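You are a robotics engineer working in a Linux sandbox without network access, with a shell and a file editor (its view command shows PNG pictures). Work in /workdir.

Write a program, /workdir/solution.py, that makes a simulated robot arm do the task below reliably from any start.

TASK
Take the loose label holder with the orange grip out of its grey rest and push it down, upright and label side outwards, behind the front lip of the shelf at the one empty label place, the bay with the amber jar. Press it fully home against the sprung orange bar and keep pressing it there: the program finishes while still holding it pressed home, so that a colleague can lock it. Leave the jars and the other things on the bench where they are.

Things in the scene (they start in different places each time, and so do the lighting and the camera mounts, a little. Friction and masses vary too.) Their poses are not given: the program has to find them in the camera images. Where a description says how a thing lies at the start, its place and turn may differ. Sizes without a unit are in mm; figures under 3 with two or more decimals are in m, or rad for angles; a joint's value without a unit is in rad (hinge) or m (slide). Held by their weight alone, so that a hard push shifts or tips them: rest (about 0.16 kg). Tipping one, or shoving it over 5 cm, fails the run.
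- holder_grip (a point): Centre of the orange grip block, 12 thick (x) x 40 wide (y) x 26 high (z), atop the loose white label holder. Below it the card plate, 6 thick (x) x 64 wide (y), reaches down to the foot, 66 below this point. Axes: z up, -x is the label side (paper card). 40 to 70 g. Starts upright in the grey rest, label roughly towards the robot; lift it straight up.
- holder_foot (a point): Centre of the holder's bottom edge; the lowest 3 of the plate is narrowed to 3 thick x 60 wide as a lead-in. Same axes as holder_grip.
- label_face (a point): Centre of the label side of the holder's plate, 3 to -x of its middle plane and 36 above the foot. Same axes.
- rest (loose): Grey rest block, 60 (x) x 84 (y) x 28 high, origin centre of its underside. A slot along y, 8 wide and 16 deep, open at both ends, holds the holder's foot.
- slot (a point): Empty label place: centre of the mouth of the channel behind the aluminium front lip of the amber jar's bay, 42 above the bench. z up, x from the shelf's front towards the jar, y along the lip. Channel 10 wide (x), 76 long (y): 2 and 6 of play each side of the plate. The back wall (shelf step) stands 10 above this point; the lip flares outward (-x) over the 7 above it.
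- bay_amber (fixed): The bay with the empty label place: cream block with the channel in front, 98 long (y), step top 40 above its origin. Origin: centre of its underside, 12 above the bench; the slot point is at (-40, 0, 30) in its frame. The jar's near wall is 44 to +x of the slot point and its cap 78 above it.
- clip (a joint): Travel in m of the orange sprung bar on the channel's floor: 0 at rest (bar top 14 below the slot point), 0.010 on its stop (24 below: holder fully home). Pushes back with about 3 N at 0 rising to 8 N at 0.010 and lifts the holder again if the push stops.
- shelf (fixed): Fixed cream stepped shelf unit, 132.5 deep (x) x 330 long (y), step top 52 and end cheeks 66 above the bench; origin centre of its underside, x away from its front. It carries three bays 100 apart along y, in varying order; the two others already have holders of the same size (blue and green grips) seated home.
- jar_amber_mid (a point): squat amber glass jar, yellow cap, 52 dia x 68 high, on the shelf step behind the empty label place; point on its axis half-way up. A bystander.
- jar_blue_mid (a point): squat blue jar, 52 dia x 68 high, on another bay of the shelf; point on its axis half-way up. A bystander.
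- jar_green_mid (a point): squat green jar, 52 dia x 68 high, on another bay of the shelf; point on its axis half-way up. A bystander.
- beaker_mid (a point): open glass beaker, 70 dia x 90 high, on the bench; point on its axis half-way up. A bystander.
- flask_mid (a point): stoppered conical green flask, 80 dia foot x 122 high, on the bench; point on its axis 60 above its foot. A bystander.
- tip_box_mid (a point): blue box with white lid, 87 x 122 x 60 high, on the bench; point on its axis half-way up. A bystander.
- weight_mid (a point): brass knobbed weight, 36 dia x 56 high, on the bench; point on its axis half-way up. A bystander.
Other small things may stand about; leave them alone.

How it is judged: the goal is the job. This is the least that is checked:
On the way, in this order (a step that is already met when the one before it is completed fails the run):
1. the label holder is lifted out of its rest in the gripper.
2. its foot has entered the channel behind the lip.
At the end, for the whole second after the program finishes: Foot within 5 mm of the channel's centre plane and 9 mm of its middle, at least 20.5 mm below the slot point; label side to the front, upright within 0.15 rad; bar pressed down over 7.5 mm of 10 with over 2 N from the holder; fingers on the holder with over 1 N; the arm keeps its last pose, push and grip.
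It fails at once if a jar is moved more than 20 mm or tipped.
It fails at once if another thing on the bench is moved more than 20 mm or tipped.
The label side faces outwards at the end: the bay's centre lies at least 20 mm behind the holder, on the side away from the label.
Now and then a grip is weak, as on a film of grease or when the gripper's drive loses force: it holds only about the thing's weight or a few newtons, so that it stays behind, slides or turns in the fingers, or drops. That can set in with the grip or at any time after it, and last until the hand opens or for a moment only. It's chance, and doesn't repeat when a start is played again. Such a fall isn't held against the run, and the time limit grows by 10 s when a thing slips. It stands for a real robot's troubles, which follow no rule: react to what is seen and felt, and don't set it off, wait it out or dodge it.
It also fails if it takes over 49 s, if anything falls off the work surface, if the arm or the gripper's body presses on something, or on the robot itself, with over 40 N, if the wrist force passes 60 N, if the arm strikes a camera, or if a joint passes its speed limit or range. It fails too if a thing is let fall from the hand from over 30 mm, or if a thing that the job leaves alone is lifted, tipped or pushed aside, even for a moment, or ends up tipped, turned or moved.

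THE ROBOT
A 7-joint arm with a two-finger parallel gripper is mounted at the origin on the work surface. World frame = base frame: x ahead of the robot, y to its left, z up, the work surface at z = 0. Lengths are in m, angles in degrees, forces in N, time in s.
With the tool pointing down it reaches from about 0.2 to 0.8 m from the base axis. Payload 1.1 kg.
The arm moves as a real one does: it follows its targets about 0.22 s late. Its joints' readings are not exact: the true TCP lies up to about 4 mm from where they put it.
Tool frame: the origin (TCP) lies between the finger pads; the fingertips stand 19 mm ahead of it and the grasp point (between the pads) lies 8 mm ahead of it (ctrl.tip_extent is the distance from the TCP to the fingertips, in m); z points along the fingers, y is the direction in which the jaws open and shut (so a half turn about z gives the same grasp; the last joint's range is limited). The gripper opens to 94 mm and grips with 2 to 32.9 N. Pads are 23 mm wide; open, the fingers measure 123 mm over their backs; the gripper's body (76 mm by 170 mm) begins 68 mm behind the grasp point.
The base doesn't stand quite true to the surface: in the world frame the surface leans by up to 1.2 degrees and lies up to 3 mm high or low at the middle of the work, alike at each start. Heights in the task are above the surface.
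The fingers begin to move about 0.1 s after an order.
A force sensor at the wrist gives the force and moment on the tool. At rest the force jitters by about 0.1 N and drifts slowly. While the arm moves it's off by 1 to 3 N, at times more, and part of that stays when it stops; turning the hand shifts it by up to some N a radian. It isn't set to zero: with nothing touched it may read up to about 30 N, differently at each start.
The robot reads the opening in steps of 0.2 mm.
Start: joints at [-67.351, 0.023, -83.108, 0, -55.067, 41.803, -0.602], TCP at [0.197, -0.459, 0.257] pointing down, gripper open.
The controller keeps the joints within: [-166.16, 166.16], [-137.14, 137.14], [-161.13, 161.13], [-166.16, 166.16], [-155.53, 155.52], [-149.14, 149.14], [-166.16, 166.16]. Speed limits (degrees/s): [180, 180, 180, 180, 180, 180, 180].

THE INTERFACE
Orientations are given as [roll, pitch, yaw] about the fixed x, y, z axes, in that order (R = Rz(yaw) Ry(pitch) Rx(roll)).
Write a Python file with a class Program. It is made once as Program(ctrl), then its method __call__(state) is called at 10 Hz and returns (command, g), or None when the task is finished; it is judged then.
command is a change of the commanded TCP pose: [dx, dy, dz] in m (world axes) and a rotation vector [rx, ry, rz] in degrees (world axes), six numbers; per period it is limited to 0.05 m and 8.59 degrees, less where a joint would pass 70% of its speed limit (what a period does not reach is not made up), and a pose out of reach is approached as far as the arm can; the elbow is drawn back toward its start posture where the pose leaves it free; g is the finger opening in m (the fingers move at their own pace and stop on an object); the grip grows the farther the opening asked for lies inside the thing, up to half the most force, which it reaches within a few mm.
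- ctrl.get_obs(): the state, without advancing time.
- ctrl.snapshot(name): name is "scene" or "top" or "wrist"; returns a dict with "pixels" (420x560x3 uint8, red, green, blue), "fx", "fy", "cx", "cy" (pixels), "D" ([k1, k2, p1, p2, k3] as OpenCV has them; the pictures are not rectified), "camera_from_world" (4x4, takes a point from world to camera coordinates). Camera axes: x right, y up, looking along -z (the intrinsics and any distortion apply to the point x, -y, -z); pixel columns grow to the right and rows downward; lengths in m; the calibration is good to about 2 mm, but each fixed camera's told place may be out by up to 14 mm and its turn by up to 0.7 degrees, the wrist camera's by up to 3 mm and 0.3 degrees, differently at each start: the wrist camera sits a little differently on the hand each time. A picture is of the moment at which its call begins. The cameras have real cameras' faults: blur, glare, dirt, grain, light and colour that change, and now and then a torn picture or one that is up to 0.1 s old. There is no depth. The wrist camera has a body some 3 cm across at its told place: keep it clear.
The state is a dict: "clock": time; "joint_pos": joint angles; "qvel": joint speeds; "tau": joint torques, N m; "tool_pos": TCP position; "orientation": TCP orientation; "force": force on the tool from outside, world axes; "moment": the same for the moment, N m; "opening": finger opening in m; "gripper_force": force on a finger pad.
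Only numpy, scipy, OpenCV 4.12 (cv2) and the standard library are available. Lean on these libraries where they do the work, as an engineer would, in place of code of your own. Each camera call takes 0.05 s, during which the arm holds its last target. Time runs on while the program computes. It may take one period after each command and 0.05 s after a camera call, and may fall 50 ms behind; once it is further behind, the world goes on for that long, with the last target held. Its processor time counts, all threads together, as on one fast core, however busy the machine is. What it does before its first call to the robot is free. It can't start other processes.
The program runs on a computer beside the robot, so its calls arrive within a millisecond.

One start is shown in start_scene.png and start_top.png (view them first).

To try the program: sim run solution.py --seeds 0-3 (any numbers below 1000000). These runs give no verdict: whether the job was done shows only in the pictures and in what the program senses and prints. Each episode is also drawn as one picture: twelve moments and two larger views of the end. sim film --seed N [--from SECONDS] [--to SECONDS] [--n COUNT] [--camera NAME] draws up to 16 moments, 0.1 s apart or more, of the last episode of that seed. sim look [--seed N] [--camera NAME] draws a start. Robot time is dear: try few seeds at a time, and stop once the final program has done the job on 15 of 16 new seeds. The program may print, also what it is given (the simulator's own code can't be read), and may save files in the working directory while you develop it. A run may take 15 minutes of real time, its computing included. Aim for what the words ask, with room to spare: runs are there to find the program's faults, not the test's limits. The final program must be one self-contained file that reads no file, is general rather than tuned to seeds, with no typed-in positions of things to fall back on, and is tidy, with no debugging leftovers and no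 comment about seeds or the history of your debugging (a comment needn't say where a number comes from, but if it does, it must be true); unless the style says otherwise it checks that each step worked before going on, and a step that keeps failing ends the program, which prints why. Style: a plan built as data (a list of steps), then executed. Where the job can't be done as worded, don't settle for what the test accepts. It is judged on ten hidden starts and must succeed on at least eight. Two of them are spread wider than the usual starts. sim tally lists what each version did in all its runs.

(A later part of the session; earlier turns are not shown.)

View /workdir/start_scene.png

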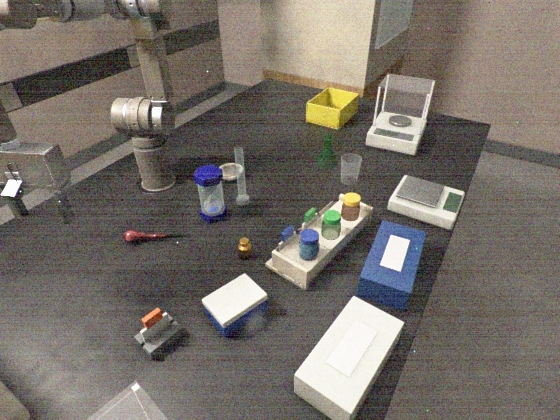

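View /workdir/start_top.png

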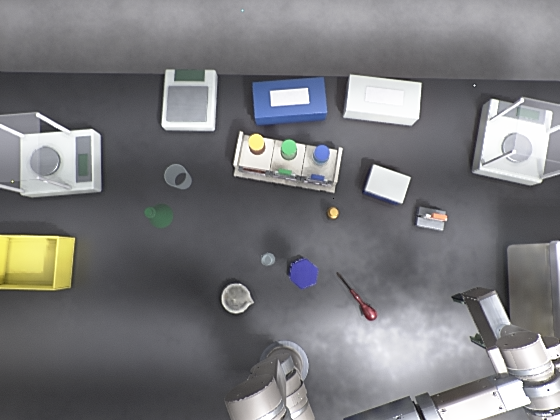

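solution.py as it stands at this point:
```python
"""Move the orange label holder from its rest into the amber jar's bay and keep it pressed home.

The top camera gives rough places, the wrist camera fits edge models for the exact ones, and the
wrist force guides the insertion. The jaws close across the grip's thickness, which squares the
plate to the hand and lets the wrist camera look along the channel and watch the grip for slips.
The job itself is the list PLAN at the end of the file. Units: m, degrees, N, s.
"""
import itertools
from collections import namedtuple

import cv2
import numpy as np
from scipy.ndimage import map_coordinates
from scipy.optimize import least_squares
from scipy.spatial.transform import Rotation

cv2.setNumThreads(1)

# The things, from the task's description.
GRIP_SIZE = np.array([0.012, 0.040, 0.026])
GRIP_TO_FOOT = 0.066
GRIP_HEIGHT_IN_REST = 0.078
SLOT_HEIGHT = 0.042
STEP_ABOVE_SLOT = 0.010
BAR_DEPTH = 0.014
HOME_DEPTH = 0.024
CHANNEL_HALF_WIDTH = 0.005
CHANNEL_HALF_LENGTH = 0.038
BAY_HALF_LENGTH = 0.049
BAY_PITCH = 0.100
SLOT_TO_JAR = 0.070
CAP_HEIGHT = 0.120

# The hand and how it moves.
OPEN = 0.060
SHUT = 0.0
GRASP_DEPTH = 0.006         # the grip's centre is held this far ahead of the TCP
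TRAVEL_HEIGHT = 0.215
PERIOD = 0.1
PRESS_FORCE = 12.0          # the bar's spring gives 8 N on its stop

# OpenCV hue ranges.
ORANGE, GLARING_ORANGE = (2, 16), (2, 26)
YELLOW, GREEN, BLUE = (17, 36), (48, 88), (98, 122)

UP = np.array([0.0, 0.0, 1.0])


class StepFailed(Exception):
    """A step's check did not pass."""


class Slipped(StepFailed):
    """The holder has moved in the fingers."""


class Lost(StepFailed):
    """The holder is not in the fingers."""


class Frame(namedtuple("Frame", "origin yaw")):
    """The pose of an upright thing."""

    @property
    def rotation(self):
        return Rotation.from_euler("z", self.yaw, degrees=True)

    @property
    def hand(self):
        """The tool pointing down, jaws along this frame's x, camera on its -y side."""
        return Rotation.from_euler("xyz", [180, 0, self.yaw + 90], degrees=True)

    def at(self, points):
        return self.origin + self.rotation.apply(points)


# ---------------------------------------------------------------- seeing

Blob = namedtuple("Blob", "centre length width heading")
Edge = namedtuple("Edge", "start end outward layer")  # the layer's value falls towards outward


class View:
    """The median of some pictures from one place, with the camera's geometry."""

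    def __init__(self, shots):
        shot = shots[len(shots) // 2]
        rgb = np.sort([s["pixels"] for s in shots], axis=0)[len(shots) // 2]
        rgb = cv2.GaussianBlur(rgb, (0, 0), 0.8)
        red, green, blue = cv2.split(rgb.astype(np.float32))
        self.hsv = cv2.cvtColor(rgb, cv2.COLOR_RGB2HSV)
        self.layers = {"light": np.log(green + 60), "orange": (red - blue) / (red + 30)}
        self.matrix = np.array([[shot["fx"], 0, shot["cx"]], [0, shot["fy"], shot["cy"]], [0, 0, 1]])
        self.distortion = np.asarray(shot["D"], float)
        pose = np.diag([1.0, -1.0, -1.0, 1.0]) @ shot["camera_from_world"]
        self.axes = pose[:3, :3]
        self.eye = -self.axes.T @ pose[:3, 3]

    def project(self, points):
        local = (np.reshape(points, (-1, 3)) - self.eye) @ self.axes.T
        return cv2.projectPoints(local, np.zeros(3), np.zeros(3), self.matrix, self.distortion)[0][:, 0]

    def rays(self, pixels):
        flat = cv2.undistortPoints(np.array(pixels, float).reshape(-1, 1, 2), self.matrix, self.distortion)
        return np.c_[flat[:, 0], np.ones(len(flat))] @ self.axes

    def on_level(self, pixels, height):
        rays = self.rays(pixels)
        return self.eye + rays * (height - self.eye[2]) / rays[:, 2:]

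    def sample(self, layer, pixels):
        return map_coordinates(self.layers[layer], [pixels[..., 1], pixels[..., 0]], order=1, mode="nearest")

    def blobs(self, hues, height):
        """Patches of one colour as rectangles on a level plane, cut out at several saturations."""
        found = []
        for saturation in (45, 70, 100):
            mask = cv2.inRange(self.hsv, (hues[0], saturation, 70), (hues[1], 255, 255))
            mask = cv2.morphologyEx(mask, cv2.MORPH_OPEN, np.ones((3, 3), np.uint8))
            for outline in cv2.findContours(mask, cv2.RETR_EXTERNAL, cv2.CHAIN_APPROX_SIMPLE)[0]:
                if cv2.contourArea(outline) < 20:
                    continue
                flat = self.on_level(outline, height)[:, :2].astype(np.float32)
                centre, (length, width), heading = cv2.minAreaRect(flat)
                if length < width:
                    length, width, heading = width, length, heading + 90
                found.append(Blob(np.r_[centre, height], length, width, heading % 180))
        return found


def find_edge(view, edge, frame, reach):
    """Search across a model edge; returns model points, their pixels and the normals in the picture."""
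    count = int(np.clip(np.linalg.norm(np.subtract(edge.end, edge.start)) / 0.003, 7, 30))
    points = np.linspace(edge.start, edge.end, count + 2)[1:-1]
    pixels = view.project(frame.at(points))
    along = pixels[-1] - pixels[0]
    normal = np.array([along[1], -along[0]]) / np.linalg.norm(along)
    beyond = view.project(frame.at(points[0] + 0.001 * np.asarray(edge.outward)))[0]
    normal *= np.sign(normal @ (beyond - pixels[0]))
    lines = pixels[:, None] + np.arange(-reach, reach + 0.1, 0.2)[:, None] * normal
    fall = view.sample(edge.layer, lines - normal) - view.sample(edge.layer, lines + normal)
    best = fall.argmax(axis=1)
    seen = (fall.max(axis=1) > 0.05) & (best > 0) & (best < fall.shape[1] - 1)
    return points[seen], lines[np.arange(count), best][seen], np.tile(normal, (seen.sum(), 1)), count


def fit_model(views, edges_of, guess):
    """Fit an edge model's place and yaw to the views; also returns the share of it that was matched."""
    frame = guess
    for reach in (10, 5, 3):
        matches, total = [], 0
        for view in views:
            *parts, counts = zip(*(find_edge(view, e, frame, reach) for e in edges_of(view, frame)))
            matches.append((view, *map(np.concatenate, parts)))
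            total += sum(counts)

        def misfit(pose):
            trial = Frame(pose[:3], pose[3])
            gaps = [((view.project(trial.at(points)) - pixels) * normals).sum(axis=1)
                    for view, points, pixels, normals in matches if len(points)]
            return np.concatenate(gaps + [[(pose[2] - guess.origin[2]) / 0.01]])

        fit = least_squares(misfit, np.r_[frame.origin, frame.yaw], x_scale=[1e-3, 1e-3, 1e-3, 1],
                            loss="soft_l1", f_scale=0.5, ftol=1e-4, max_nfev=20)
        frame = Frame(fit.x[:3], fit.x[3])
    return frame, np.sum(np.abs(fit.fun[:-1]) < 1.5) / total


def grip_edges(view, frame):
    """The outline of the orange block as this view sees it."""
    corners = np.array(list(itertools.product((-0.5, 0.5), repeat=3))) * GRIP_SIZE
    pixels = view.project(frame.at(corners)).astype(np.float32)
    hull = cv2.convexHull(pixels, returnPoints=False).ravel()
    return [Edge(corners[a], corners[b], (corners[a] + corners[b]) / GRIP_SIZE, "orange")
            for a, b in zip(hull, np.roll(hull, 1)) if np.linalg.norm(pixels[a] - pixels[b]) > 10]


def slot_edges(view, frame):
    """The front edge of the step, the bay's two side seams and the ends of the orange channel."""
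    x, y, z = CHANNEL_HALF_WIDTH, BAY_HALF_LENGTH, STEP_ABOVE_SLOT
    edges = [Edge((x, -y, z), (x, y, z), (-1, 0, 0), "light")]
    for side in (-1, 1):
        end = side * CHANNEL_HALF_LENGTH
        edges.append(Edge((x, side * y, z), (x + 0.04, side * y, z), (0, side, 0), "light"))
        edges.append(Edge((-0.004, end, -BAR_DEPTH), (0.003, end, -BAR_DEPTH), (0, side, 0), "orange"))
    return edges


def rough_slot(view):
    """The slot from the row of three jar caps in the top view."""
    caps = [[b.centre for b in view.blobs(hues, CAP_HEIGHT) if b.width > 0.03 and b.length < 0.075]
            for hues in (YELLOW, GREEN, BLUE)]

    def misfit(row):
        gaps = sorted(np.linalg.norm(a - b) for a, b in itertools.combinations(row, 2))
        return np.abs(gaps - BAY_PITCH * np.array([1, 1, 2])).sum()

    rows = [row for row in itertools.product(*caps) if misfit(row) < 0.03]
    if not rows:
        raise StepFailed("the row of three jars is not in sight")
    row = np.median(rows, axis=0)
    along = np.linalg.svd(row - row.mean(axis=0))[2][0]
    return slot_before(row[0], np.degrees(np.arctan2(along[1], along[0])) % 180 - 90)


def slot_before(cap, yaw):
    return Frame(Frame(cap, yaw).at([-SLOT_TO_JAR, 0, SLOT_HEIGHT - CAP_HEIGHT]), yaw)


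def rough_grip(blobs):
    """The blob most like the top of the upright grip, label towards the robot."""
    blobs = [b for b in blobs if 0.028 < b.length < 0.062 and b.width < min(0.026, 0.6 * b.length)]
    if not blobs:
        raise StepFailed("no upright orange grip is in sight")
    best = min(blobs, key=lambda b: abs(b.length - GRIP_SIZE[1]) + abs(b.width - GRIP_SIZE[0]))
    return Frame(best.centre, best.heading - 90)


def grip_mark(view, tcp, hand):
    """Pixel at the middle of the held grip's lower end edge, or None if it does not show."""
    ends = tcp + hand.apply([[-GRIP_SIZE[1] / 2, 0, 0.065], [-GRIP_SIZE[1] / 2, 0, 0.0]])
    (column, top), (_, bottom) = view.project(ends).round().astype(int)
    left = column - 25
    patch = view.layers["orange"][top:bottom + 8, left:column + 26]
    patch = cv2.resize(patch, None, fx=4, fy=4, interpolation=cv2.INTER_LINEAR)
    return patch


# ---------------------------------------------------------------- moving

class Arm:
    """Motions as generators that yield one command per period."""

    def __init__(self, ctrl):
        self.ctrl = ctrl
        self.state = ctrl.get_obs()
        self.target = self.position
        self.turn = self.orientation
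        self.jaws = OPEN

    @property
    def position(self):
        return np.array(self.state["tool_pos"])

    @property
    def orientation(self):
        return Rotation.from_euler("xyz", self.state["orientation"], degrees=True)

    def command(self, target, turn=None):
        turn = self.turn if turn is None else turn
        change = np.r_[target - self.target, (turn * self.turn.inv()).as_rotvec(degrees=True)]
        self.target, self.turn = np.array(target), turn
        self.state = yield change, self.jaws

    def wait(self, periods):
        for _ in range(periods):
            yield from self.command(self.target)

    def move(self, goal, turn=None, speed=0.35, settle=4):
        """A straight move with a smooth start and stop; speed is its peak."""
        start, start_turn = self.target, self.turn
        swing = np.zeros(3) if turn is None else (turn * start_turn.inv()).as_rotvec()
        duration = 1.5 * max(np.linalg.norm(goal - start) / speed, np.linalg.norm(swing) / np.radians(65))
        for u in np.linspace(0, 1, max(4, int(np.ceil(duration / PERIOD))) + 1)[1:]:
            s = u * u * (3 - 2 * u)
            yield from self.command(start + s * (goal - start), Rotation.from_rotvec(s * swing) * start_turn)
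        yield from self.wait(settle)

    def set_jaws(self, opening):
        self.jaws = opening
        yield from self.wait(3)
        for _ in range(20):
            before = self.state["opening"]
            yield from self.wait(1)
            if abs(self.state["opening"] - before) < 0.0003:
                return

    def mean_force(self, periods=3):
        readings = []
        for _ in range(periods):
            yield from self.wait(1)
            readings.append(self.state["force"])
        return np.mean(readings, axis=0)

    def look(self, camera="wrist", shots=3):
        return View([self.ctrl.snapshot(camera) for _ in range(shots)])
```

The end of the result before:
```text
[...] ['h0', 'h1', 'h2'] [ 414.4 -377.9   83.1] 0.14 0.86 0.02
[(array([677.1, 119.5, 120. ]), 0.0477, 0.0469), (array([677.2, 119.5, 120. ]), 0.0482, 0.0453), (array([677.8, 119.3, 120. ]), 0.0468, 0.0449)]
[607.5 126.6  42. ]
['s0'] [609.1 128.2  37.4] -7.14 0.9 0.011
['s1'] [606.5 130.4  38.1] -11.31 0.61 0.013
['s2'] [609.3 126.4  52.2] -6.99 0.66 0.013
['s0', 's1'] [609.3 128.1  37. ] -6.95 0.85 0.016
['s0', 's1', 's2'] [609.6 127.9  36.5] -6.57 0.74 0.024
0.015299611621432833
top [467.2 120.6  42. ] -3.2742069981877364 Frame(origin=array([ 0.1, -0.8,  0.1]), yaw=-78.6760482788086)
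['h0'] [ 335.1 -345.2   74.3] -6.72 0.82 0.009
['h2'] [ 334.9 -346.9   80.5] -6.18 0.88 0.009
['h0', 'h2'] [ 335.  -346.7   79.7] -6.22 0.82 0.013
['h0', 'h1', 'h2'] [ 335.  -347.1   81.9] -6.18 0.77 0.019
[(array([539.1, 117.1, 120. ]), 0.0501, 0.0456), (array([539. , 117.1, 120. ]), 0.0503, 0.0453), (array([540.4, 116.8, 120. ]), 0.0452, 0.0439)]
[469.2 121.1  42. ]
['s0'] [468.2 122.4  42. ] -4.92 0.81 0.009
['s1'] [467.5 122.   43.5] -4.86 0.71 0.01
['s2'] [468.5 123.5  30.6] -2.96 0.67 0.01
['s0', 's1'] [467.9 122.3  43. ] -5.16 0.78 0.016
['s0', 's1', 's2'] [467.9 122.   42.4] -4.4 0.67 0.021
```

```bash
cd /workdir; python3 - <<'E'
s=open('solution.py').read()
a=s.index('def grip_mark');b=s.index('# ---------------------------------------------------------------- moving')
s=s[:a]+'''def grip_in_hand(view, nominal):
    """Offset of the held grip from its nominal frame, from the end face turned to the wrist camera."""
    def orange(xs, zs):
        x, z = np.meshgrid(xs, zs)
        face = np.c_[x.ravel(), np.full(x.size, -GRIP_SIZE[1] / 2), z.ravel()]
        return view.sample("orange", view.project(nominal.at(face))).reshape(x.shape)

    zs = np.arange(-0.045, 0.006, 0.0005)
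    rise = gaussian_filter1d(orange(np.linspace(-0.003, 0.003, 7), zs).mean(axis=1), 3, order=1)
    bottom = zs[rise.argmax()]
    xs = np.arange(-0.012, 0.012, 0.0001)
    across = orange(xs, bottom + np.linspace(0.003, 0.008, 5)).mean(axis=0)
    if across.max() < 0.15:
        raise Slipped("the grip does not show between the fingers")
    slope = gaussian_filter1d(across, 4, order=1)
    return np.array([(xs[slope.argmax()] + xs[slope.argmin()]) / 2, 0, bottom + GRIP_SIZE[2] / 2])


'''+s[b:]
s=s.replace('import map_coordinates','import gaussian_filter1d, map_coordinates')
s=s.replace('''np.log(green + 60)''','''np.log(np.minimum(green, blue) + 60)''')
s=s.replace('''    fall = view.sample(edge.layer, lines - normal) - view.sample(edge.layer, lines + normal)
    best''','''    # The running minimum hides bright things beyond the first edge.
    values = np.minimum.accumulate(view.sample(edge.layer, lines), axis=1)
    fall, lines = values[:, :-10] - values[:, 10:], lines[:, 5:-5]
    best''').replace('(10, 5, 3)','(10, 6, 4)')
s+='''

# ---------------------------------------------------------------- the steps

class Job:
    """What is known so far, and the steps that act on it."""

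    def __init__(self, arm):
        self.arm = arm
        self.grip = None        # frame of the grip's centre where it is picked up
        self.slot = None        # frame of the slot point
        self.held = None        # offset of the grip from its nominal place in the hand
        self.free_force = None  # force reading with the holder touching nothing

    def survey(self):
        yield from self.arm.wait(1)
        view = self.arm.look("top", 5)
        self.slot = rough_slot(view)
        blobs = view.blobs(ORANGE, GRIP_HEIGHT_IN_REST)
        self.grip = rough_grip([b for b in blobs if 0.2 < np.linalg.norm(b.centre[:2]) < 0.75
                                and np.linalg.norm(b.centre - self.slot.at([0.04, 0, 0])) > 0.09])

    def locate_holder(self):
        views = []
        for along in (0.055, 0.095):
            yield from self.arm.move(self.grip.at([0, along, 0.085]), self.grip.hand)
            views.append(self.arm.look())
        top = rough_grip(views[-1].blobs(GLARING_ORANGE, GRIP_HEIGHT_IN_REST + GRIP_SIZE[2] / 2))
        grip, matched = fit_model(views, grip_edges, Frame(top.origin - GRIP_SIZE[2] / 2 * UP, top.yaw))
        if matched < 0.5:
            raise StepFailed("the grip's outline does not fit")
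        self.grip = grip

    def measure_hold(self):
        arm = self.arm
        view = arm.look()
        nominal = Frame(arm.position - GRASP_DEPTH * UP, arm.state["orientation"][2] - 90)
        return grip_in_hand(view, nominal)

    def grasp(self):
        arm = self.arm
        yield from arm.move(self.grip.at([0, 0, 0.05]), self.grip.hand, settle=0)
        yield from arm.move(self.grip.at([0, 0, GRASP_DEPTH]), speed=0.1)
        yield from arm.set_jaws(SHUT)
        self.held = self.measure_hold()

    def lift(self):
        arm = self.arm
        yield from arm.move(arm.target + 0.03 * UP, speed=0.06)
        self.measure_hold()
        yield from arm.move(np.r_[arm.target[:2], TRAVEL_HEIGHT], speed=0.2, settle=0)

    def locate_slot(self):
        views = []
        for back, along in ((0.03, 0.06), (0.012, 0.08)):
            yield from self.arm.move(np.r_[self.slot.at([back, along, 0])[:2], TRAVEL_HEIGHT], self.slot.hand)
            views.append(self.arm.look())
        caps = [b.centre for v in views for b in v.blobs(YELLOW, CAP_HEIGHT) if b.width > 0.038 and b.length < 0.065]
        slot, matched = fit_model(views, slot_edges, slot_before(np.median(caps, axis=0), self.slot.yaw))
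        self.slot = slot
        self.held = self.measure_hold()

    def tcp_for(self, depth):
        return self.slot.at([-0.0005, 0, GRIP_TO_FOOT + GRASP_DEPTH - depth] - self.held)

    def insert(self):
        arm = self.arm
        yield from arm.move(self.tcp_for(-0.07), self.slot.hand, speed=0.2, settle=0)
        yield from arm.move(self.tcp_for(-0.02), speed=0.1)
        self.measure_hold()
        self.free_force = yield from arm.mean_force()
        while arm.target[2] > self.tcp_for(0.034)[2]:
            push = arm.state["force"] - self.free_force
            if push[2] > 11:
                break
            yield from arm.command(arm.target - (0.0012 if push[2] < 2 else 0.0005) * UP)
        yield from arm.wait(25)
        self.measure_hold()


Step = namedtuple("Step", "action")
PLAN = [Step(Job.survey), Step(Job.locate_holder), Step(Job.grasp), Step(Job.lift), Step(Job.locate_slot), Step(Job.insert)]


class Program:
    def __init__(self, ctrl):
        self.job = Job(Arm(ctrl))
        self.commands = None

    def execute(self):
        for step in PLAN:
            yield from step.action(self.job)

    def __call__(self, state):
        try:
            if self.commands is None:
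                self.commands = self.execute()
                return next(self.commands)
            return self.commands.send(state)
        except StopIteration:
            return None
'''
open('solution.py','w').write(s)
E
cat > hooks.py <<'E'

# ---- development logging
import pickle
np.set_printoptions(precision=1,suppress=True,linewidth=160)
LOG=[];SHOTS=[];NOW=[0]
_fit=fit_model
def fit_model(v,e,g,*a,**k):
    F,q=_fit(v,e,g,*a,**k);print('  %.1f'%NOW[0],e.__name__,F.origin*1e3,round(F.yaw,2),'q',round(q,2),'moved',(F.origin-g.origin)*1e3,round(F.yaw-g.yaw,1));return F,q
_gih=grip_in_hand
def grip_in_hand(*a):
    r=_gih(*a);print('  %.1f'%NOW[0],'inhand',r*1e3);return r
_VI=View.__init__
def _vi(s,shots):
    SHOTS.append((shots,LOG[-1][0]));_VI(s,shots)
View.__init__=_vi
_P=Program
class Program(_P):
    def __call__(s,st):
        NOW[0]=st['clock'];LOG.append((st,s.job.arm.target.copy(),s.job.arm.jaws));r=None
        try: r=super().__call__(st)
        finally:
            if r is None:
                tag='%d'%abs(LOG[0][0]['force'][0]*1e4);j=s.job
                print('tag',tag,'tcp-slot',j.slot.rotation.inv().apply(st['tool_pos']-j.slot.origin)*1e3,'F',st['force']-j.free_force if j.free_force is not None else None,'grip',round(st['gripper_force'],1))
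                pickle.dump((LOG,SHOTS,tuple(j.slot),tuple(j.grip)),open(f'd/r_{tag}.pk','wb'))
        return r
E
cat > go.sh <<'E'
cat solution.py hooks.py $2 > dev.py; sim run dev.py --seeds $1
E
cat > show.py <<'E'
import pickle,sys,cv2,numpy as np
np.set_printoptions(precision=1,suppress=True,linewidth=160)
L,S,slot,grip=pickle.load(open(f'd/r_{sys.argv[1]}.pk','rb'))
if len(sys.argv)>2:
  for st,t,g in L:
    if float(sys.argv[2])<=st['clock']<=float(sys.argv[3]): print('%.2f'%st['clock'],st['tool_pos']*1e3,(t-st['tool_pos'])*1e3,'F',st['force'],'M',st['moment']*100,'%.1f %.1f %.0f'%(st['gripper_force'],st['opening']*1e3,g*1e3))
I=[cv2.putText(np.ascontiguousarray(np.median([x['pixels'] for x in s],0).astype(np.uint8)[...,::-1]),'%.1f'%st['clock'],(5,20),0,.7,(0,0,255),2) for s,st in S if len(s)>1]
I+=[I[0]*0]*(-len(I)%3)
cv2.imwrite('m.png',np.vstack([np.hstack(I[i:i+3]) for i in range(0,len(I),3)]))
E
sh go.sh 5; python3 show.py 10693 3 40
```

View /workdir/m.png

```text
seed 5: ran (22.2 s)
  peaks (forces smoothed over 0.04 s; joint_speed as a share of its limit): {'wrist_N': 18.38, 'joint_speed': 0.36}
  printed:
      2.9 grip_edges [ 414.2 -377.4   82.4] -0.12 q 0.94 moved [-0.   0.5  4.4] 0.7
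      5.2 inhand [-1.1  0.  -1.5]
      6.5 inhand [-1.2  0.  -1. ]
      11.4 slot_edges [609.1 127.3  26. ] -6.89 q 0.83 moved [ -0.1   0.3 -16. ] -1.0
      11.4 inhand [-1.4  0.  -1.5]
      13.6 inhand [-1.4  0.  -1.5]
      20.8 inhand [-1.5  0.  -1.5]
    tag 10693 tcp-slot [ 1.6 -0.2 62.3] F [-4.9 -1.9 18. ] grip 16.5
seed 5 drawn, picture: /workdir/pics/film_5_5.png
1 run
3.15 [ 416.1 -278.6  163.7] [-0.4 -9.7 -3.9] F [ 2.  -5.4 -1.1] M [-31.2 -16.9  23.2] 0.0 60.1 60
3.25 [ 415.9 -278.9  163.5] [ -0.7 -34.1 -11.2] F [ 2.8 -4.9  0.5] M [-27.6 -22.7  23.6] 0.0 60.1 60
3.35 [ 415.6 -288.6  159.2] [ -0.8 -53.8 -16. ] F [ 2.5 -3.9 -0.3] M [-22.5 -15.2  22.3] 0.0 60.1 60
3.45 [ 416.7 -309.9  152.9] [ -2.4 -57.2 -17.3] F [ 0.6 -5.7 -0.7] M [-28.1 -17.2  22.3] 0.0 60.1 60
3.55 [ 416.5 -333.6  145.2] [ -2.3 -43.8 -12.7] F [ 2.5 -6.6 -1. ] M [-32.6 -17.5  22.4] 0.0 60.1 60
3.65 [ 415.7 -353.3  138.3] [ -1.6 -24.1  -8.3] F [ 1.9 -4.8 -2.3] M [-34.2 -16.7  22.4] 0.0 60.1 60
3.75 [ 414.9 -365.6  133.7] [ -0.8 -11.8 -10. ] F [ 2.4 -6.2 -1.4] M [-33.6 -15.5  22.8] 0.0 60.1 60
3.85 [ 414.4 -371.9  130. ] [ -0.2  -5.5 -14.9] F [ 2.2 -6.2 -1.5] M [-33.1 -16.1  22.5] 0.0 60.1 60
3.95 [ 414.8 -375.4  125.4] [ -0.6  -2.  -19.7] F [ 1.6 -5.2 -0.9] M [-30.3 -14.2  22.5] 0.0 60.1 60
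4.05 [ 417.  -378.9  120.5] [ -2.8   1.5 -23.3] F [ 2.9 -6.  -0.1] M [-32.4 -18.1  22.6] 0.0 60.1 60
4.15 [ 416.5 -379.2  111.3] [ -2.4   1.8 -20.5] F [ 1.6 -5.6 -1.1] M [-30.8 -16.6  22.8] 0.0 60.1 60
4.25 [ 415.2 -378.4  101.6] [ -1.1   1.  -13.2] F [ 2.6 -4.9 -0.8] M [-30.9 -16.1  23.2] 0.0 60.1 60
4.35 [ 414.5 -377.9   94.9] [-0.4  0.5 -6.5] F [ 2.5 -5.1 -0.7] M [-29.9 -15.7  22.3] 0.0 60.1 60
4.45 [ 414.4 -377.8   91.6] [-0.2  0.4 -3.2] F [ 2.3 -4.9 -0.9] M [-29.8 -16.7  22.7] 0.0 60.1 60
4.55 [ 414.4 -377.9   90.4] [-0.2  0.5 -2. ] F [ 1.9 -5.5 -1. ] M [-30.6 -16.4  23.1] 0.0 60.1 60
4.65 [ 414.5 -378.    90. ] [-0.3  0.6 -1.6] F [ 2.2 -5.4 -1.1] M [-30.5 -16.2  23.3] 0.0 60.1 60
4.75 [ 414.4 -378.    89.7] [-0.2  0.6 -1.3] F [ 2.  -5.3 -1. ] M [-30.4 -16.4  22.8] 0.0 60.1 0
4.85 [ 414.4 -377.9   89.5] [-0.2  0.5 -1.1] F [ 2.  -5.3 -1.1] M [-30.3 -16.4  23. ] 0.0 47.4 0
4.95 [ 414.3 -377.9   89.4] [-0.2  0.5 -1. ] F [ 2.  -5.2 -1. ] M [-30.7 -16.   23.5] 0.0 27.9 0
5.05 [ 414.4 -377.9   89.4] [-0.2  0.5 -0.9] F [ 1.9 -5.5 -0.8] M [-28.5 -14.7  22.8] 16.4 11.9 0
5.15 [ 414.4 -377.9   89.3] [-0.2  0.5 -0.9] F [ 1.9 -5.2 -0.5] M [-29.5 -14.4  22.6] 16.4 11.9 0
5.40 [ 414.4 -377.9   89.4] [-0.2  0.5  0.3] F [ 1.9 -5.4 -0.8] M [-29.2 -14.4  23.2] 16.4 11.9 0
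5.50 [ 414.4 -377.9   89.4] [-0.2  0.5  3.7] F [ 2.1 -5.3 -0.5] M [-28.8 -14.9  22.7] 16.4 11.9 0
5.60 [ 414.4 -377.9   89.3] [-0.2  0.5  8.6] F [ 2.1 -5.4 -0.6] M [-29.9 -15.1  21.8] 16.4 11.9 0
5.70 [ 413.7 -377.3   89.4] [ 0.5 -0.1 14. ] F [ 3.1 -6.2 -0.7] M [-45.6 -34.3  23.2] 16.4 11.9 0
5.80 [ 411.7 -375.5   91.2] [ 2.5 -1.9 17.7] F [ 2.1 -5.5 -1.6] M [-29.4 -22.5  23.4] 16.4 11.9 0
5.90 [ 412.3 -376.1   98.2] [ 1.8 -1.3 15.5] F [ 1.6 -5.7 -1.1] M [-30.4 -18.6  23.3] 16.4 11.9 0
6.00 [ 413.6 -377.2  106.1] [ 0.6 -0.2 11. ] F [ 2.2 -5.9 -1.6] M [-30.6 -17.5  22.9] 16.4 11.9 0
6.10 [ 414.1 -377.7  112.2] [0.1 0.3 6.3] F [ 1.9 -5.2 -1.6] M [-29.7 -16.6  22.9] 16.4 11.9 0
6.20 [ 414.3 -377.8  116. ] [-0.1  0.5  2.4] F [ 1.7 -5.7 -1.6] M [-29.8 -16.8  22.7] 16.4 11.9 0
6.30 [ 414.3 -377.8  117.8] [-0.1  0.5  0.6] F [ 1.7 -5.4 -1.8] M [-29.6 -17.9  22.8] 16.4 11.9 0
6.40 [ 414.2 -377.8  118.5] [-0.   0.4 -0.1] F [ 2.  -5.4 -1.8] M [-29.9 -17.3  23.1] 16.4 11.9 0
6.50 [ 414.2 -377.7  118.8] [-0.   0.4 -0.4] F [ 2.2 -5.4 -1.8] M [-29.4 -17.6  22.9] 16.4 11.9 0
6.75 [ 414.2 -377.8  119.2] [-0.   0.4  3.4] F [ 2.2 -5.7 -1.8] M [-29.9 -18.5  22.9] 16.4 11.9 0
6.85 [ 414.  -377.6  120.5] [ 0.2  0.2 13. ] F [ 2.5 -5.1 -2.6] M [-30.1 -17.6  22.4] 16.4 11.9 0
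6.95 [ 413.8 -377.4  125.7] [ 0.3  0.1 23.3] F [ 2.3 -5.  -3. ] M [-29.1 -17.7  22.5] 16.4 11.9 0
7.05 [ 414.  -377.6  135.9] [ 0.2  0.2 30.8] F [ 2.3 -5.2 -1.9] M [-30.2 -16.9  23. ] 16.4 11.9 0
7.15 [ 414.3 -377.9  150.3] [-0.2  0.5 34.2] F [ 0.9 -5.2 -1.5] M [-30.8 -16.9  23.2] 16.4 11.9 0
7.25 [ 414.6 -378.2  166.8] [-0.5  0.8 33.2] F [ 2.3 -6.1 -0.7] M [-30.5 -16.9  23. ] 16.4 11.9 0
7.35 [ 414.8 -378.4  183.2] [-0.6  1.  27.6] F [ 2.1 -5.3 -1. ] M [-29.4 -17.5  22.6] 16.4 11.9 0
7.45 [ 414.9 -378.4  197.5] [-0.7  1.  17.5] F [ 2.1 -6.1 -1.2] M [-29.7 -16.5  22.3] 16.4 11.9 0
7.55 [ 414.8 -378.4  207.4] [0.3 3.4 7.6] F [ 1.3 -5.6 -0.9] M [-29.3 -17.8  22.9] 16.4 11.9 0
7.65 [ 414.4 -378.   212.3] [ 3.7 10.   2.7] F [ 2.2 -5.5 -1.4] M [-30.5 -17.3  23.2] 16.4 11.9 0
7.75 [ 413.7 -376.7  214.4] [ 9.  19.9  0.6] F [ 1.7 -5.5 -2. ] M [-32.9 -12.8  22.5] 16.4 11.9 0
7.85 [ 417.3 -371.4  217.9] [11.5 29.6 -2.9] F [ 2.  -6.8 -1.6] M [-36.5 -16.   23. ] 16.4 11.9 0
7.95 [ 422.6 -359.8  219.3] [13.7 36.5 -4.3] F [ 2.4 -5.8 -1.6] M [-33.1 -15.2  22.8] 16.4 11.9 0
8.05 [ 428.9 -343.9  218.1] [16.2 42.1 -3.1] F [ 3.4 -5.1 -1.9] M [-32.8 -15.7  23.2] 16.4 11.9 0
8.15 [ 436.4 -325.7  217.7] [18.7 48.  -2.7] F [ 2.1 -6.7 -1.8] M [-32.1 -15.5  23. ] 16.4 11.9 0
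8.25 [ 445.1 -305.1  217.8] [20.7 53.8 -2.8] F [ 2.6 -4.4 -1.7] M [-31.8 -15.9  23.4] 16.4 11.9 0
8.35 [ 455.  -281.8  217.9] [22.5 58.9 -2.9] F [ 2.4 -5.3 -1.6] M [-32.3 -16.4  23.7] 16.4 11.9 0
8.45 [ 465.7 -256.2  218. ] [24.  63.1 -3. ] F [ 2.7 -5.1 -2.1] M [-31.9 -16.9  23.2] 16.4 11.9 0
8.55 [ 477.3 -228.6  218. ] [25.1 66.6 -3. ] F [ 3.  -4.  -1.9] M [-31.5 -16.8  23.6] 16.4 11.9 0
8.65 [ 489.5 -199.4  218. ] [25.9 69.2 -3. ] F [ 3.3 -5.  -2. ] M [-33.2 -19.7  24. ] 16.4 11.9 0
8.75 [ 501.  -168.6  218. ] [27.7 70.6 -3. ] F [ 4.1 -5.9 -1.3] M [-31.7 -16.6  23. ] 16.4 11.9 0
8.85 [ 511.5 -136.7  217.7] [30.4 70.9 -2.7] F [ 2.3 -5.4 -1.5] M [-31.5 -16.3  23.7] 16.4 11.9 0
8.95 [ 523.6 -105.1  217.7] [31.2 71.  -2.7] F [ 2.5 -4.5 -0.7] M [-30.9 -17.1  23.1] 16.4 11.9 0
9.05 [536.9 -73.6 217.9] [30.7 70.5 -2.9] F [ 1.7 -5.9 -0.9] M [-31.2 -17.3  23.9] 16.4 11.9 0
9.15 [549.8 -42.3 218. ] [30.  69.1 -3. ] F [ 2.1 -5.6 -0.4] M [-30.8 -17.   23.9] 16.4 11.9 0
9.25 [562.5 -11.6 218.1] [29.  66.8 -3.1] F [ 1.8 -5.8 -1.4] M [-30.7 -17.7  23.9] 16.4 11.9 0
9.35 [574.6  18.1 218.2] [27.6 63.5 -3.2] F [ 3.4 -4.1 -1.2] M [-30.8 -19.3  24.4] 16.4 11.9 0
9.45 [586.2  46.4 218.3] [26.  59.3 -3.3] F [ 1.7 -4.7 -1.7] M [-30.  -19.1  24.3] 16.4 11.9 0
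9.55 [597.   73.  218.3] [24.  54.3 -3.3] F [ 2.8 -5.5 -2. ] M [-29.4 -18.6  24. ] 16.4 11.9 0
9.65 [606.9  97.4 218.4] [21.7 48.3 -3.4] F [ 3.1 -6.  -0.6] M [-28.3 -19.   24.3] 16.4 11.9 0
9.75 [615.7 119.2 218.4] [19.  41.5 -3.4] F [ 3.1 -5.9 -1.3] M [-29.2 -18.8  24.5] 16.4 11.9 0
9.85 [623.2 138.1 218.3] [16.1 33.8 -3.3] F [ 2.5 -5.6 -1.1] M [-29.4 -18.   24.2] 16.4 11.9 0
9.95 [629.3 153.7 218.3] [12.8 25.2 -3.3] F [ 1.5 -5.  -1.7] M [-28.3 -19.4  24.6] 16.4 11.9 0
10.05 [634.7 165.7 218.2] [ 8.4 15.6 -3.2] F [ 1.9 -5.2 -0.6] M [-28.4 -19.2  24. ] 16.4 11.9 0
10.15 [638.9 173.8 217.4] [ 4.2  7.5 -2.4] F [ 2.4 -5.1 -1.1] M [-29.2 -19.3  24. ] 16.4 11.9 0
10.25 [641.  177.9 216.5] [ 2.1  3.4 -1.5] F [ 2.3 -5.8 -1.8] M [-29.5 -18.2  24. ] 16.4 11.9 0
10.35 [642.  179.6 216.2] [ 1.1  1.7 -1.2] F [ 2.1 -5.3 -1.5] M [-30.8 -18.2  24.2] 16.4 11.9 0
10.45 [642.6 180.2 216.1] [ 0.5  1.1 -1.1] F [ 2.1 -5.3 -1.5] M [-31.1 -18.2  24.1] 16.4 11.9 0
10.70 [643.1 180.8 216. ] [-2.4  3.9 -1. ] F [ 2.1 -5.7 -1.6] M [-32.4 -18.4  24. ] 16.4 11.9 0
10.80 [642.7 182.1 216. ] [-7.5 10.1 -1. ] F [ 2.6 -5.7 -1.5] M [-33.6 -18.   23.7] 16.4 11.9 0
10.90 [641.5 186.2 215.8] [-11.8  13.5  -0.8] F [ 1.8 -5.8 -1.1] M [-33.4 -18.4  24.7] 16.4 11.9 0
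11.00 [638.2 192.4 214.6] [-11.   10.6   0.4] F [ 2.5 -5.3 -1.2] M [-31.  -19.1  24.5] 16.4 11.9 0
11.10 [633.3 197.9 214.7] [-6.   5.1  0.3] F [ 2.3 -4.9 -1.8] M [-29.5 -17.4  24.3] 16.4 11.9 0
11.20 [630.1 201.2 215.5] [-2.8  1.9 -0.5] F [ 2.4 -5.3 -1.5] M [-30.3 -18.3  24.1] 16.4 11.9 0
11.30 [628.7 202.4 215.9] [-1.4  0.7 -0.9] F [ 2.2 -5.2 -1.5] M [-30.7 -19.1  24.4] 16.4 11.9 0
11.40 [628.1 202.6 215.9] [-0.8  0.4 -0.9] F [ 2.4 -5.3 -1.8] M [-30.4 -18.9  24.4] 16.4 11.9 0
11.80 [627.5 202.6 215.8] [-1.2 -3.8 -3.3] F [ 2.3 -5.6 -1.5] M [-31.6 -19.   24.2] 16.4 11.9 0
11.90 [626.9 202.4 214.8] [ -3.  -14.4  -8.9] F [ 2.5 -5.9 -1.3] M [-31.  -20.   23.9] 16.4 11.9 0
12.00 [624.7 200.7 211.6] [ -4.2 -27.5 -14.5] F [ 2.5 -4.9 -1.4] M [-24.8 -17.8  24.8] 16.4 11.9 0
12.10 [622.4 191.2 205.8] [ -5.6 -34.1 -18.3] F [ 2.9 -4.3 -0.9] M [-27.8 -17.7  23.6] 16.4 11.9 0
12.20 [619.7 177.3 198. ] [ -6.3 -35.  -19.5] F [ 3.  -5.8 -0.5] M [-29.3 -18.6  23.4] 16.4 11.9 0
12.30 [616.6 162.6 189.5] [ -5.6 -31.2 -17.5] F [ 1.7 -4.4 -1.3] M [-31.6 -18.2  23.3] 16.4 11.9 0
12.40 [613.4 149.1 181.6] [ -3.4 -22.  -12.1] F [ 2.6 -5.8 -0.6] M [-33.3 -18.8  23.9] 16.4 11.9 0
12.50 [611.3 138.6 175.7] [ -1.3 -11.4  -8.3] F [ 2.3 -5.7 -1.5] M [-34.4 -17.2  23.8] 16.4 11.9 0
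12.60 [610.5 132.2 171.9] [ -0.6  -5.  -10.2] F [ 2.3 -5.3 -1.4] M [-34.2 -17.8  24.2] 16.4 11.9 0
12.70 [610.1 129.1 168. ] [ -0.1  -1.9 -14.3] F [ 2.4 -5.4 -1.7] M [-32.1 -18.2  23.2] 16.4 11.9 0
12.80 [609.2 127.7 163.3] [  0.8  -0.5 -18.8] F [ 2.7 -5.5 -1.2] M [-32.2 -17.7  24. ] 16.4 11.9 0
12.90 [609.5 127.2 158.2] [  0.5  -0.  -22.9] F [ 1.8 -5.4 -1.8] M [-32.  -16.9  24. ] 16.4 11.9 0
13.00 [610.4 127.2 150.6] [ -0.4   0.  -23.2] F [ 1.6 -5.7 -1.4] M [-32.3 -18.7  24.1] 16.4 11.9 0
13.10 [610.1 127.  140.4] [ -0.2   0.2 -18.7] F [ 2.  -4.5 -2.1] M [-31.9 -18.1  24.7] 16.4 11.9 0
13.20 [609.8 126.8 131.3] [  0.2   0.3 -11.8] F [ 2.1 -4.8 -3. ] M [-31.  -18.9  23.7] 16.4 11.9 0
13.30 [609.7 126.8 125.3] [ 0.3  0.4 -5.7] F [ 2.  -5.1 -1.9] M [-32.2 -18.5  24.1] 16.4 11.9 0
13.40 [609.8 126.8 122.3] [ 0.1  0.4 -2.8] F [ 2.2 -5.3 -1.5] M [-31.5 -17.6  23.8] 16.4 11.9 0
13.50 [610.1 126.8 121.3] [-0.1  0.3 -1.8] F [ 2.3 -5.5 -1.4] M [-31.9 -17.9  24. ] 16.4 11.9 0
13.60 [610.2 126.9 121. ] [-0.2  0.3 -1.4] F [ 2.2 -5.4 -1.4] M [-31.6 -18.1  24.2] 16.4 11.9 0
13.85 [610.2 126.9 120.6] [-0.3  0.3 -1. ] F [ 2.2 -5.5 -1.5] M [-31.1 -18.1  24. ] 16.4 11.9 0
13.95 [610.2 126.9 120.5] [-0.3  0.3 -0.9] F [ 2.4 -5.6 -1.4] M [-32.3 -18.5  24.4] 16.4 11.9 0
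14.05 [610.3 126.9 120.4] [-0.3  0.3 -0.9] F [ 2.4 -5.6 -1.5] M [-31.4 -18.7  24.6] 16.4 11.9 0
14.15 [610.3 126.9 120.4] [-0.3  0.3 -2. ] F [ 2.2 -5.6 -1.3] M [-32.3 -18.4  24.9] 16.4 11.9 0
14.25 [610.5 126.9 120.2] [-0.5  0.3 -3. ] F [ 2.5 -5.6 -1.5] M [-31.7 -17.4  24.2] 16.4 11.9 0
14.35 [610.3 126.9 119.3] [-0.4  0.3 -3.4] F [ 2.4 -5.5 -1.7] M [-32.4 -17.6  24.2] 16.4 11.9 0
14.45 [609.9 126.8 117.9] [ 0.1  0.4 -3.1] F [ 2.3 -5.5 -1.4] M [-31.9 -17.7  24.1] 16.4 11.9 0
14.55 [609.7 126.8 116.7] [ 0.3  0.4 -3.1] F [ 2.2 -5.6 -1.1] M [-31.8 -17.6  23.7] 16.4 11.9 0
14.65 [609.9 126.8 115.6] [ 0.1  0.4 -3.2] F [ 2.6 -5.4 -1.3] M [-31.5 -18.8  23.6] 16.4 11.9 0
14.75 [610.  126.8 114.5] [-0.   0.4 -3.3] F [ 2.3 -5.4 -1.4] M [-31.7 -17.5  24.6] 16.4 11.9 0
14.85 [610.  126.8 113.3] [-0.1  0.4 -3.3] F [ 2.3 -5.7 -1.3] M [-31.9 -17.   23.6] 16.4 11.9 0
14.95 [610.1 126.8 112.1] [-0.1  0.3 -3.3] F [ 2.4 -5.6 -1.5] M [-31.6 -17.   24. ] 16.4 11.9 0
15.05 [610.1 126.8 110.9] [-0.1  0.4 -3.4] F [ 2.2 -5.2 -1.3] M [-32.4 -17.   23.8] 16.4 11.9 0
15.15 [610.1 126.8 109.7] [-0.1  0.3 -3.4] F [ 2.3 -5.4 -1.4] M [-32.  -17.8  24.4] 16.4 11.9 0
15.25 [610.1 126.8 108.5] [-0.1  0.3 -3.4] F [ 1.8 -5.6 -1.3] M [-31.4 -17.5  24.5] 16.4 11.9 0
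15.35 [610.1 126.8 107.3] [-0.1  0.3 -3.4] F [ 2.3 -5.5 -1.7] M [-31.3 -18.5  24.4] 16.4 11.9 0
15.45 [610.1 126.8 106.1] [-0.1  0.3 -3.4] F [ 2.4 -5.6 -1.5] M [-31.3 -18.4  24.1] 16.4 11.9 0
15.55 [610.1 126.8 104.9] [-0.1  0.3 -3.4] F [ 2.2 -5.4 -1.6] M [-32.1 -18.1  24.4] 16.4 11.9 0
15.65 [610.1 126.8 103.7] [-0.1  0.3 -3.4] F [ 2.4 -5.7 -1.4] M [-31.8 -18.3  24. ] 16.4 11.9 0
15.75 [610.1 126.8 102.5] [-0.1  0.3 -3.4] F [ 2.2 -5.4 -1.6] M [-31.7 -17.4  24.9] 16.4 11.9 0
15.85 [610.1 126.8 101.3] [-0.1  0.3 -3.4] F [ 2.6 -5.8 -1.5] M [-31.  -17.4  23.6] 16.4 11.9 0
15.95 [610.1 126.8 100.1] [-0.1  0.3 -3.4] F [ 2.  -5.4 -1.6] M [-31.6 -17.4  24. ] 16.4 11.9 0
16.05 [610.1 126.8  98.9] [-0.1  0.3 -3.4] F [ 2.2 -5.5 -1.5] M [-32.4 -17.5  24.5] 16.4 11.9 0
16.15 [610.1 126.9  98.2] [-0.2  0.3 -3.8] F [ 1.5 -5.9  1.7] M [-35.5   1.9  23.9] 16.4 11.9 0
16.25 [610.1 126.9  97.3] [-0.2  0.3 -3.5] F [ 1.2 -6.   1.8] M [-38.1   6.9  23.9] 16.4 11.9 0
16.35 [610.1 126.8  96.2] [-0.2  0.3 -2.9] F [ 1.2 -5.9  2.7] M [-39.4   8.6  24.2] 16.4 11.9 0
16.45 [610.1 126.8  95.4] [-0.2  0.3 -2.5] F [ 1.4 -5.9  2.8] M [-40.6  10.9  25.3] 16.4 11.9 0
16.55 [610.1 126.8  94.7] [-0.2  0.3 -2.4] F [ 1.  -6.1  3.1] M [-41.7  13.7  24.6] 16.4 11.9 0
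16.65 [610.1 126.8  94.1] [-0.2  0.3 -2.3] F [ 0.9 -5.9  3.6] M [-42.5  15.9  24.2] 16.4 11.9 0
16.75 [610.1 126.8  93.5] [-0.2  0.3 -2.2] F [ 0.7 -6.   3.9] M [-44.   17.8  24.3] 16.4 11.9 0
16.85 [610.1 126.8  93. ] [-0.2  0.3 -2.2] F [ 0.7 -6.2  4. ] M [-44.6  20.1  24.5] 16.4 11.9 0
16.95 [610.1 126.8  92.5] [-0.2  0.4 -2.1] F [ 0.7 -6.2  4.4] M [-45.4  20.8  24.5] 16.4 11.9 0
17.05 [610.1 126.8  92. ] [-0.2  0.3 -2.2] F [ 0.7 -6.2  4.7] M [-46.2  22.7  24.2] 16.4 11.9 0
17.15 [610.1 126.8  91.6] [-0.2  0.4 -2.3] F [ 0.9 -6.4  4.9] M [-47.4  25.1  24.8] 16.4 11.9 0
17.25 [610.1 126.8  91.2] [-0.2  0.4 -2.3] F [ 0.7 -6.2  5.3] M [-46.6  25.6  24.5] 16.4 11.9 0
17.35 [610.1 126.8  90.7] [-0.2  0.4 -2.4] F [ 0.5 -6.3  5.3] M [-48.   27.1  24.3] 16.4 11.9 0
17.45 [610.1 126.8  90.3] [-0.2  0.4 -2.5] F [ 0.4 -6.3  5.4] M [-49.3  28.2  24.7] 16.4 11.9 0
17.55 [610.1 126.8  89.9] [-0.2  0.4 -2.5] F [ 0.3 -6.4  5.9] M [-50.4  30.4  25.2] 16.4 11.9 0
17.65 [610.1 126.8  89.4] [-0.1  0.4 -2.6] F [-0.  -6.4  5.7] M [-51.2  31.   24.7] 16.4 11.9 0
17.75 [610.1 126.8  89. ] [-0.2  0.4 -2.6] F [ 0.4 -6.3  5.6] M [-51.6  33.5  24.9] 16.4 11.9 0
17.85 [610.1 126.8  88.5] [-0.1  0.4 -2.7] F [ 0.  -6.7  6.2] M [-52.4  34.4  24.4] 16.4 11.9 0
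17.95 [610.1 126.8  88.4] [-0.2  0.4 -3.1] F [-0.1 -6.7  8.3] M [-55.9  45.2  25.1] 16.4 11.9 0
18.05 [610.2 126.8  88.4] [-0.2  0.3 -3.6] F [-0.6 -6.7  8.7] M [-59.1  56.4  24.7] 16.5 11.9 0
18.15 [610.2 126.8  88.4] [-0.2  0.4 -4.1] F [-1.  -6.9  8.5] M [-60.1  60.1  24.5] 16.5 11.9 0
18.25 [610.5 126.9  88.4] [-0.5  0.3 -4.5] F [-1.1 -6.9 11.2] M [-60.1  64.1  24.5] 16.5 11.9 0
18.35 [610.5 126.9  88.4] [-0.5  0.3 -4.5] F [-1.3 -6.9 11.6] M [-61.2  71.1  25.2] 16.5 11.9 0
18.45 [610.5 126.9  88.4] [-0.5  0.3 -4.5] F [-2.  -7.1 12.2] M [-64.   84.7  25.6] 16.5 11.9 0
18.55 [610.6 126.9  88.3] [-0.6  0.3 -4.5] F [-1.7 -7.  16. ] M [-64.1  83.4  25. ] 16.5 11.9 0
18.65 [610.6 126.9  88.3] [-0.6  0.3 -4.5] F [-1.8 -7.2 16.1] M [-64.1  82.9  25. ] 16.5 11.9 0
18.75 [610.6 126.9  88.3] [-0.6  0.3 -4.5] F [-2.2 -7.2 16.2] M [-65.8  92.9  24.9] 16.5 11.9 0
18.85 [610.6 126.9  88.3] [-0.6  0.3 -4.5] F [-2.3 -7.2 16.3] M [-66.3  93.8  25.6] 16.5 11.9 0
18.95 [610.6 126.9  88.3] [-0.6  0.3 -4.5] F [-2.3 -7.1 16.3] M [-66.3  92.6  24.8] 16.5 11.9 0
19.05 [610.6 126.9  88.3] [-0.6  0.3 -4.5] F [-2.2 -7.2 16.2] M [-65.7  93.3  24.9] 16.5 11.9 0
19.15 [610.6 126.9  88.3] [-0.6  0.3 -4.5] F [-2.3 -7.2 16.3] M [-65.5  92.6  25.1] 16.5 11.9 0
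19.25 [610.6 126.9  88.3] [-0.6  0.3 -4.5] F [-2.2 -7.2 16.3] M [-65.   93.1  25.5] 16.5 11.9 0
19.35 [610.6 126.9  88.3] [-0.6  0.3 -4.5] F [-2.1 -7.2 16.3] M [-65.5  92.5  25.3] 16.5 11.9 0
19.45 [610.6 126.9  88.3] [-0.6  0.3 -4.5] F [-2.2 -7.1 16.4] M [-66.3  92.9  24.9] 16.5 11.9 0
19.55 [610.6 126.9  88.3] [-0.6  0.3 -4.5] F [-2.2 -7.3 16.3] M [-65.4  93.   25.7] 16.5 11.9 0
19.65 [610.6 126.9  88.3] [-0.6  0.3 -4.5] F [-2.3 -7.2 16.3] M [-65.9  93.3  25.2] 16.5 11.9 0
19.75 [610.6 126.9  88.3] [-0.6  0.3 -4.5] F [-2.1 -7.2 16.4] M [-65.5  92.6  25.6] 16.5 11.9 0
19.85 [610.6 126.9  88.3] [-0.6  0.3 -4.5] F [-2.2 -7.2 16.2] M [-66.   92.8  24.8] 16.5 11.9 0
19.95 [610.6 126.9  88.3] [-0.6  0.3 -4.5] F [-2.2 -7.3 16.3] M [-66.   93.4  25.3] 16.5 11.9 0
20.05 [610.6 126.9  88.3] [-0.6  0.3 -4.5] F [-2.3 -7.2 16.4] M [-65.9  92.9  25.6] 16.5 11.9 0
20.15 [610.6 126.9  88.3] [-0.6  0.3 -4.5] F [-2.2 -7.3 16.4] M [-66.1  92.8  25.8] 16.5 11.9 0
20.25 [610.6 126.9  88.3] [-0.6  0.3 -4.5] F [-2.2 -7.3 16.4] M [-66.3  93.   25.3] 16.5 11.9 0
20.35 [610.6 126.9  88.3] [-0.6  0.3 -4.5] F [-2.2 -7.2 16.4] M [-65.4  93.2  25.3] 16.5 11.9 0
20.45 [610.6 126.9  88.3] [-0.6  0.3 -4.5] F [-2.2 -7.2 16.4] M [-66.1  93.2  25.1] 16.5 11.9 0
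20.55 [610.6 126.9  88.3] [-0.6  0.3 -4.5] F [-2.5 -7.2 16.5] M [-66.1  96.5  25.5] 16.5 11.9 0
20.65 [610.6 126.9  88.3] [-0.7  0.3 -4.5] F [-2.5 -7.3 16.6] M [-67.6 102.4  25.5] 16.5 11.9 0
20.75 [610.6 126.9  88.3] [-0.7  0.3 -4.5] F [-2.5 -7.4 16.6] M [-67.8 102.2  25.5] 16.5 11.9 0
```

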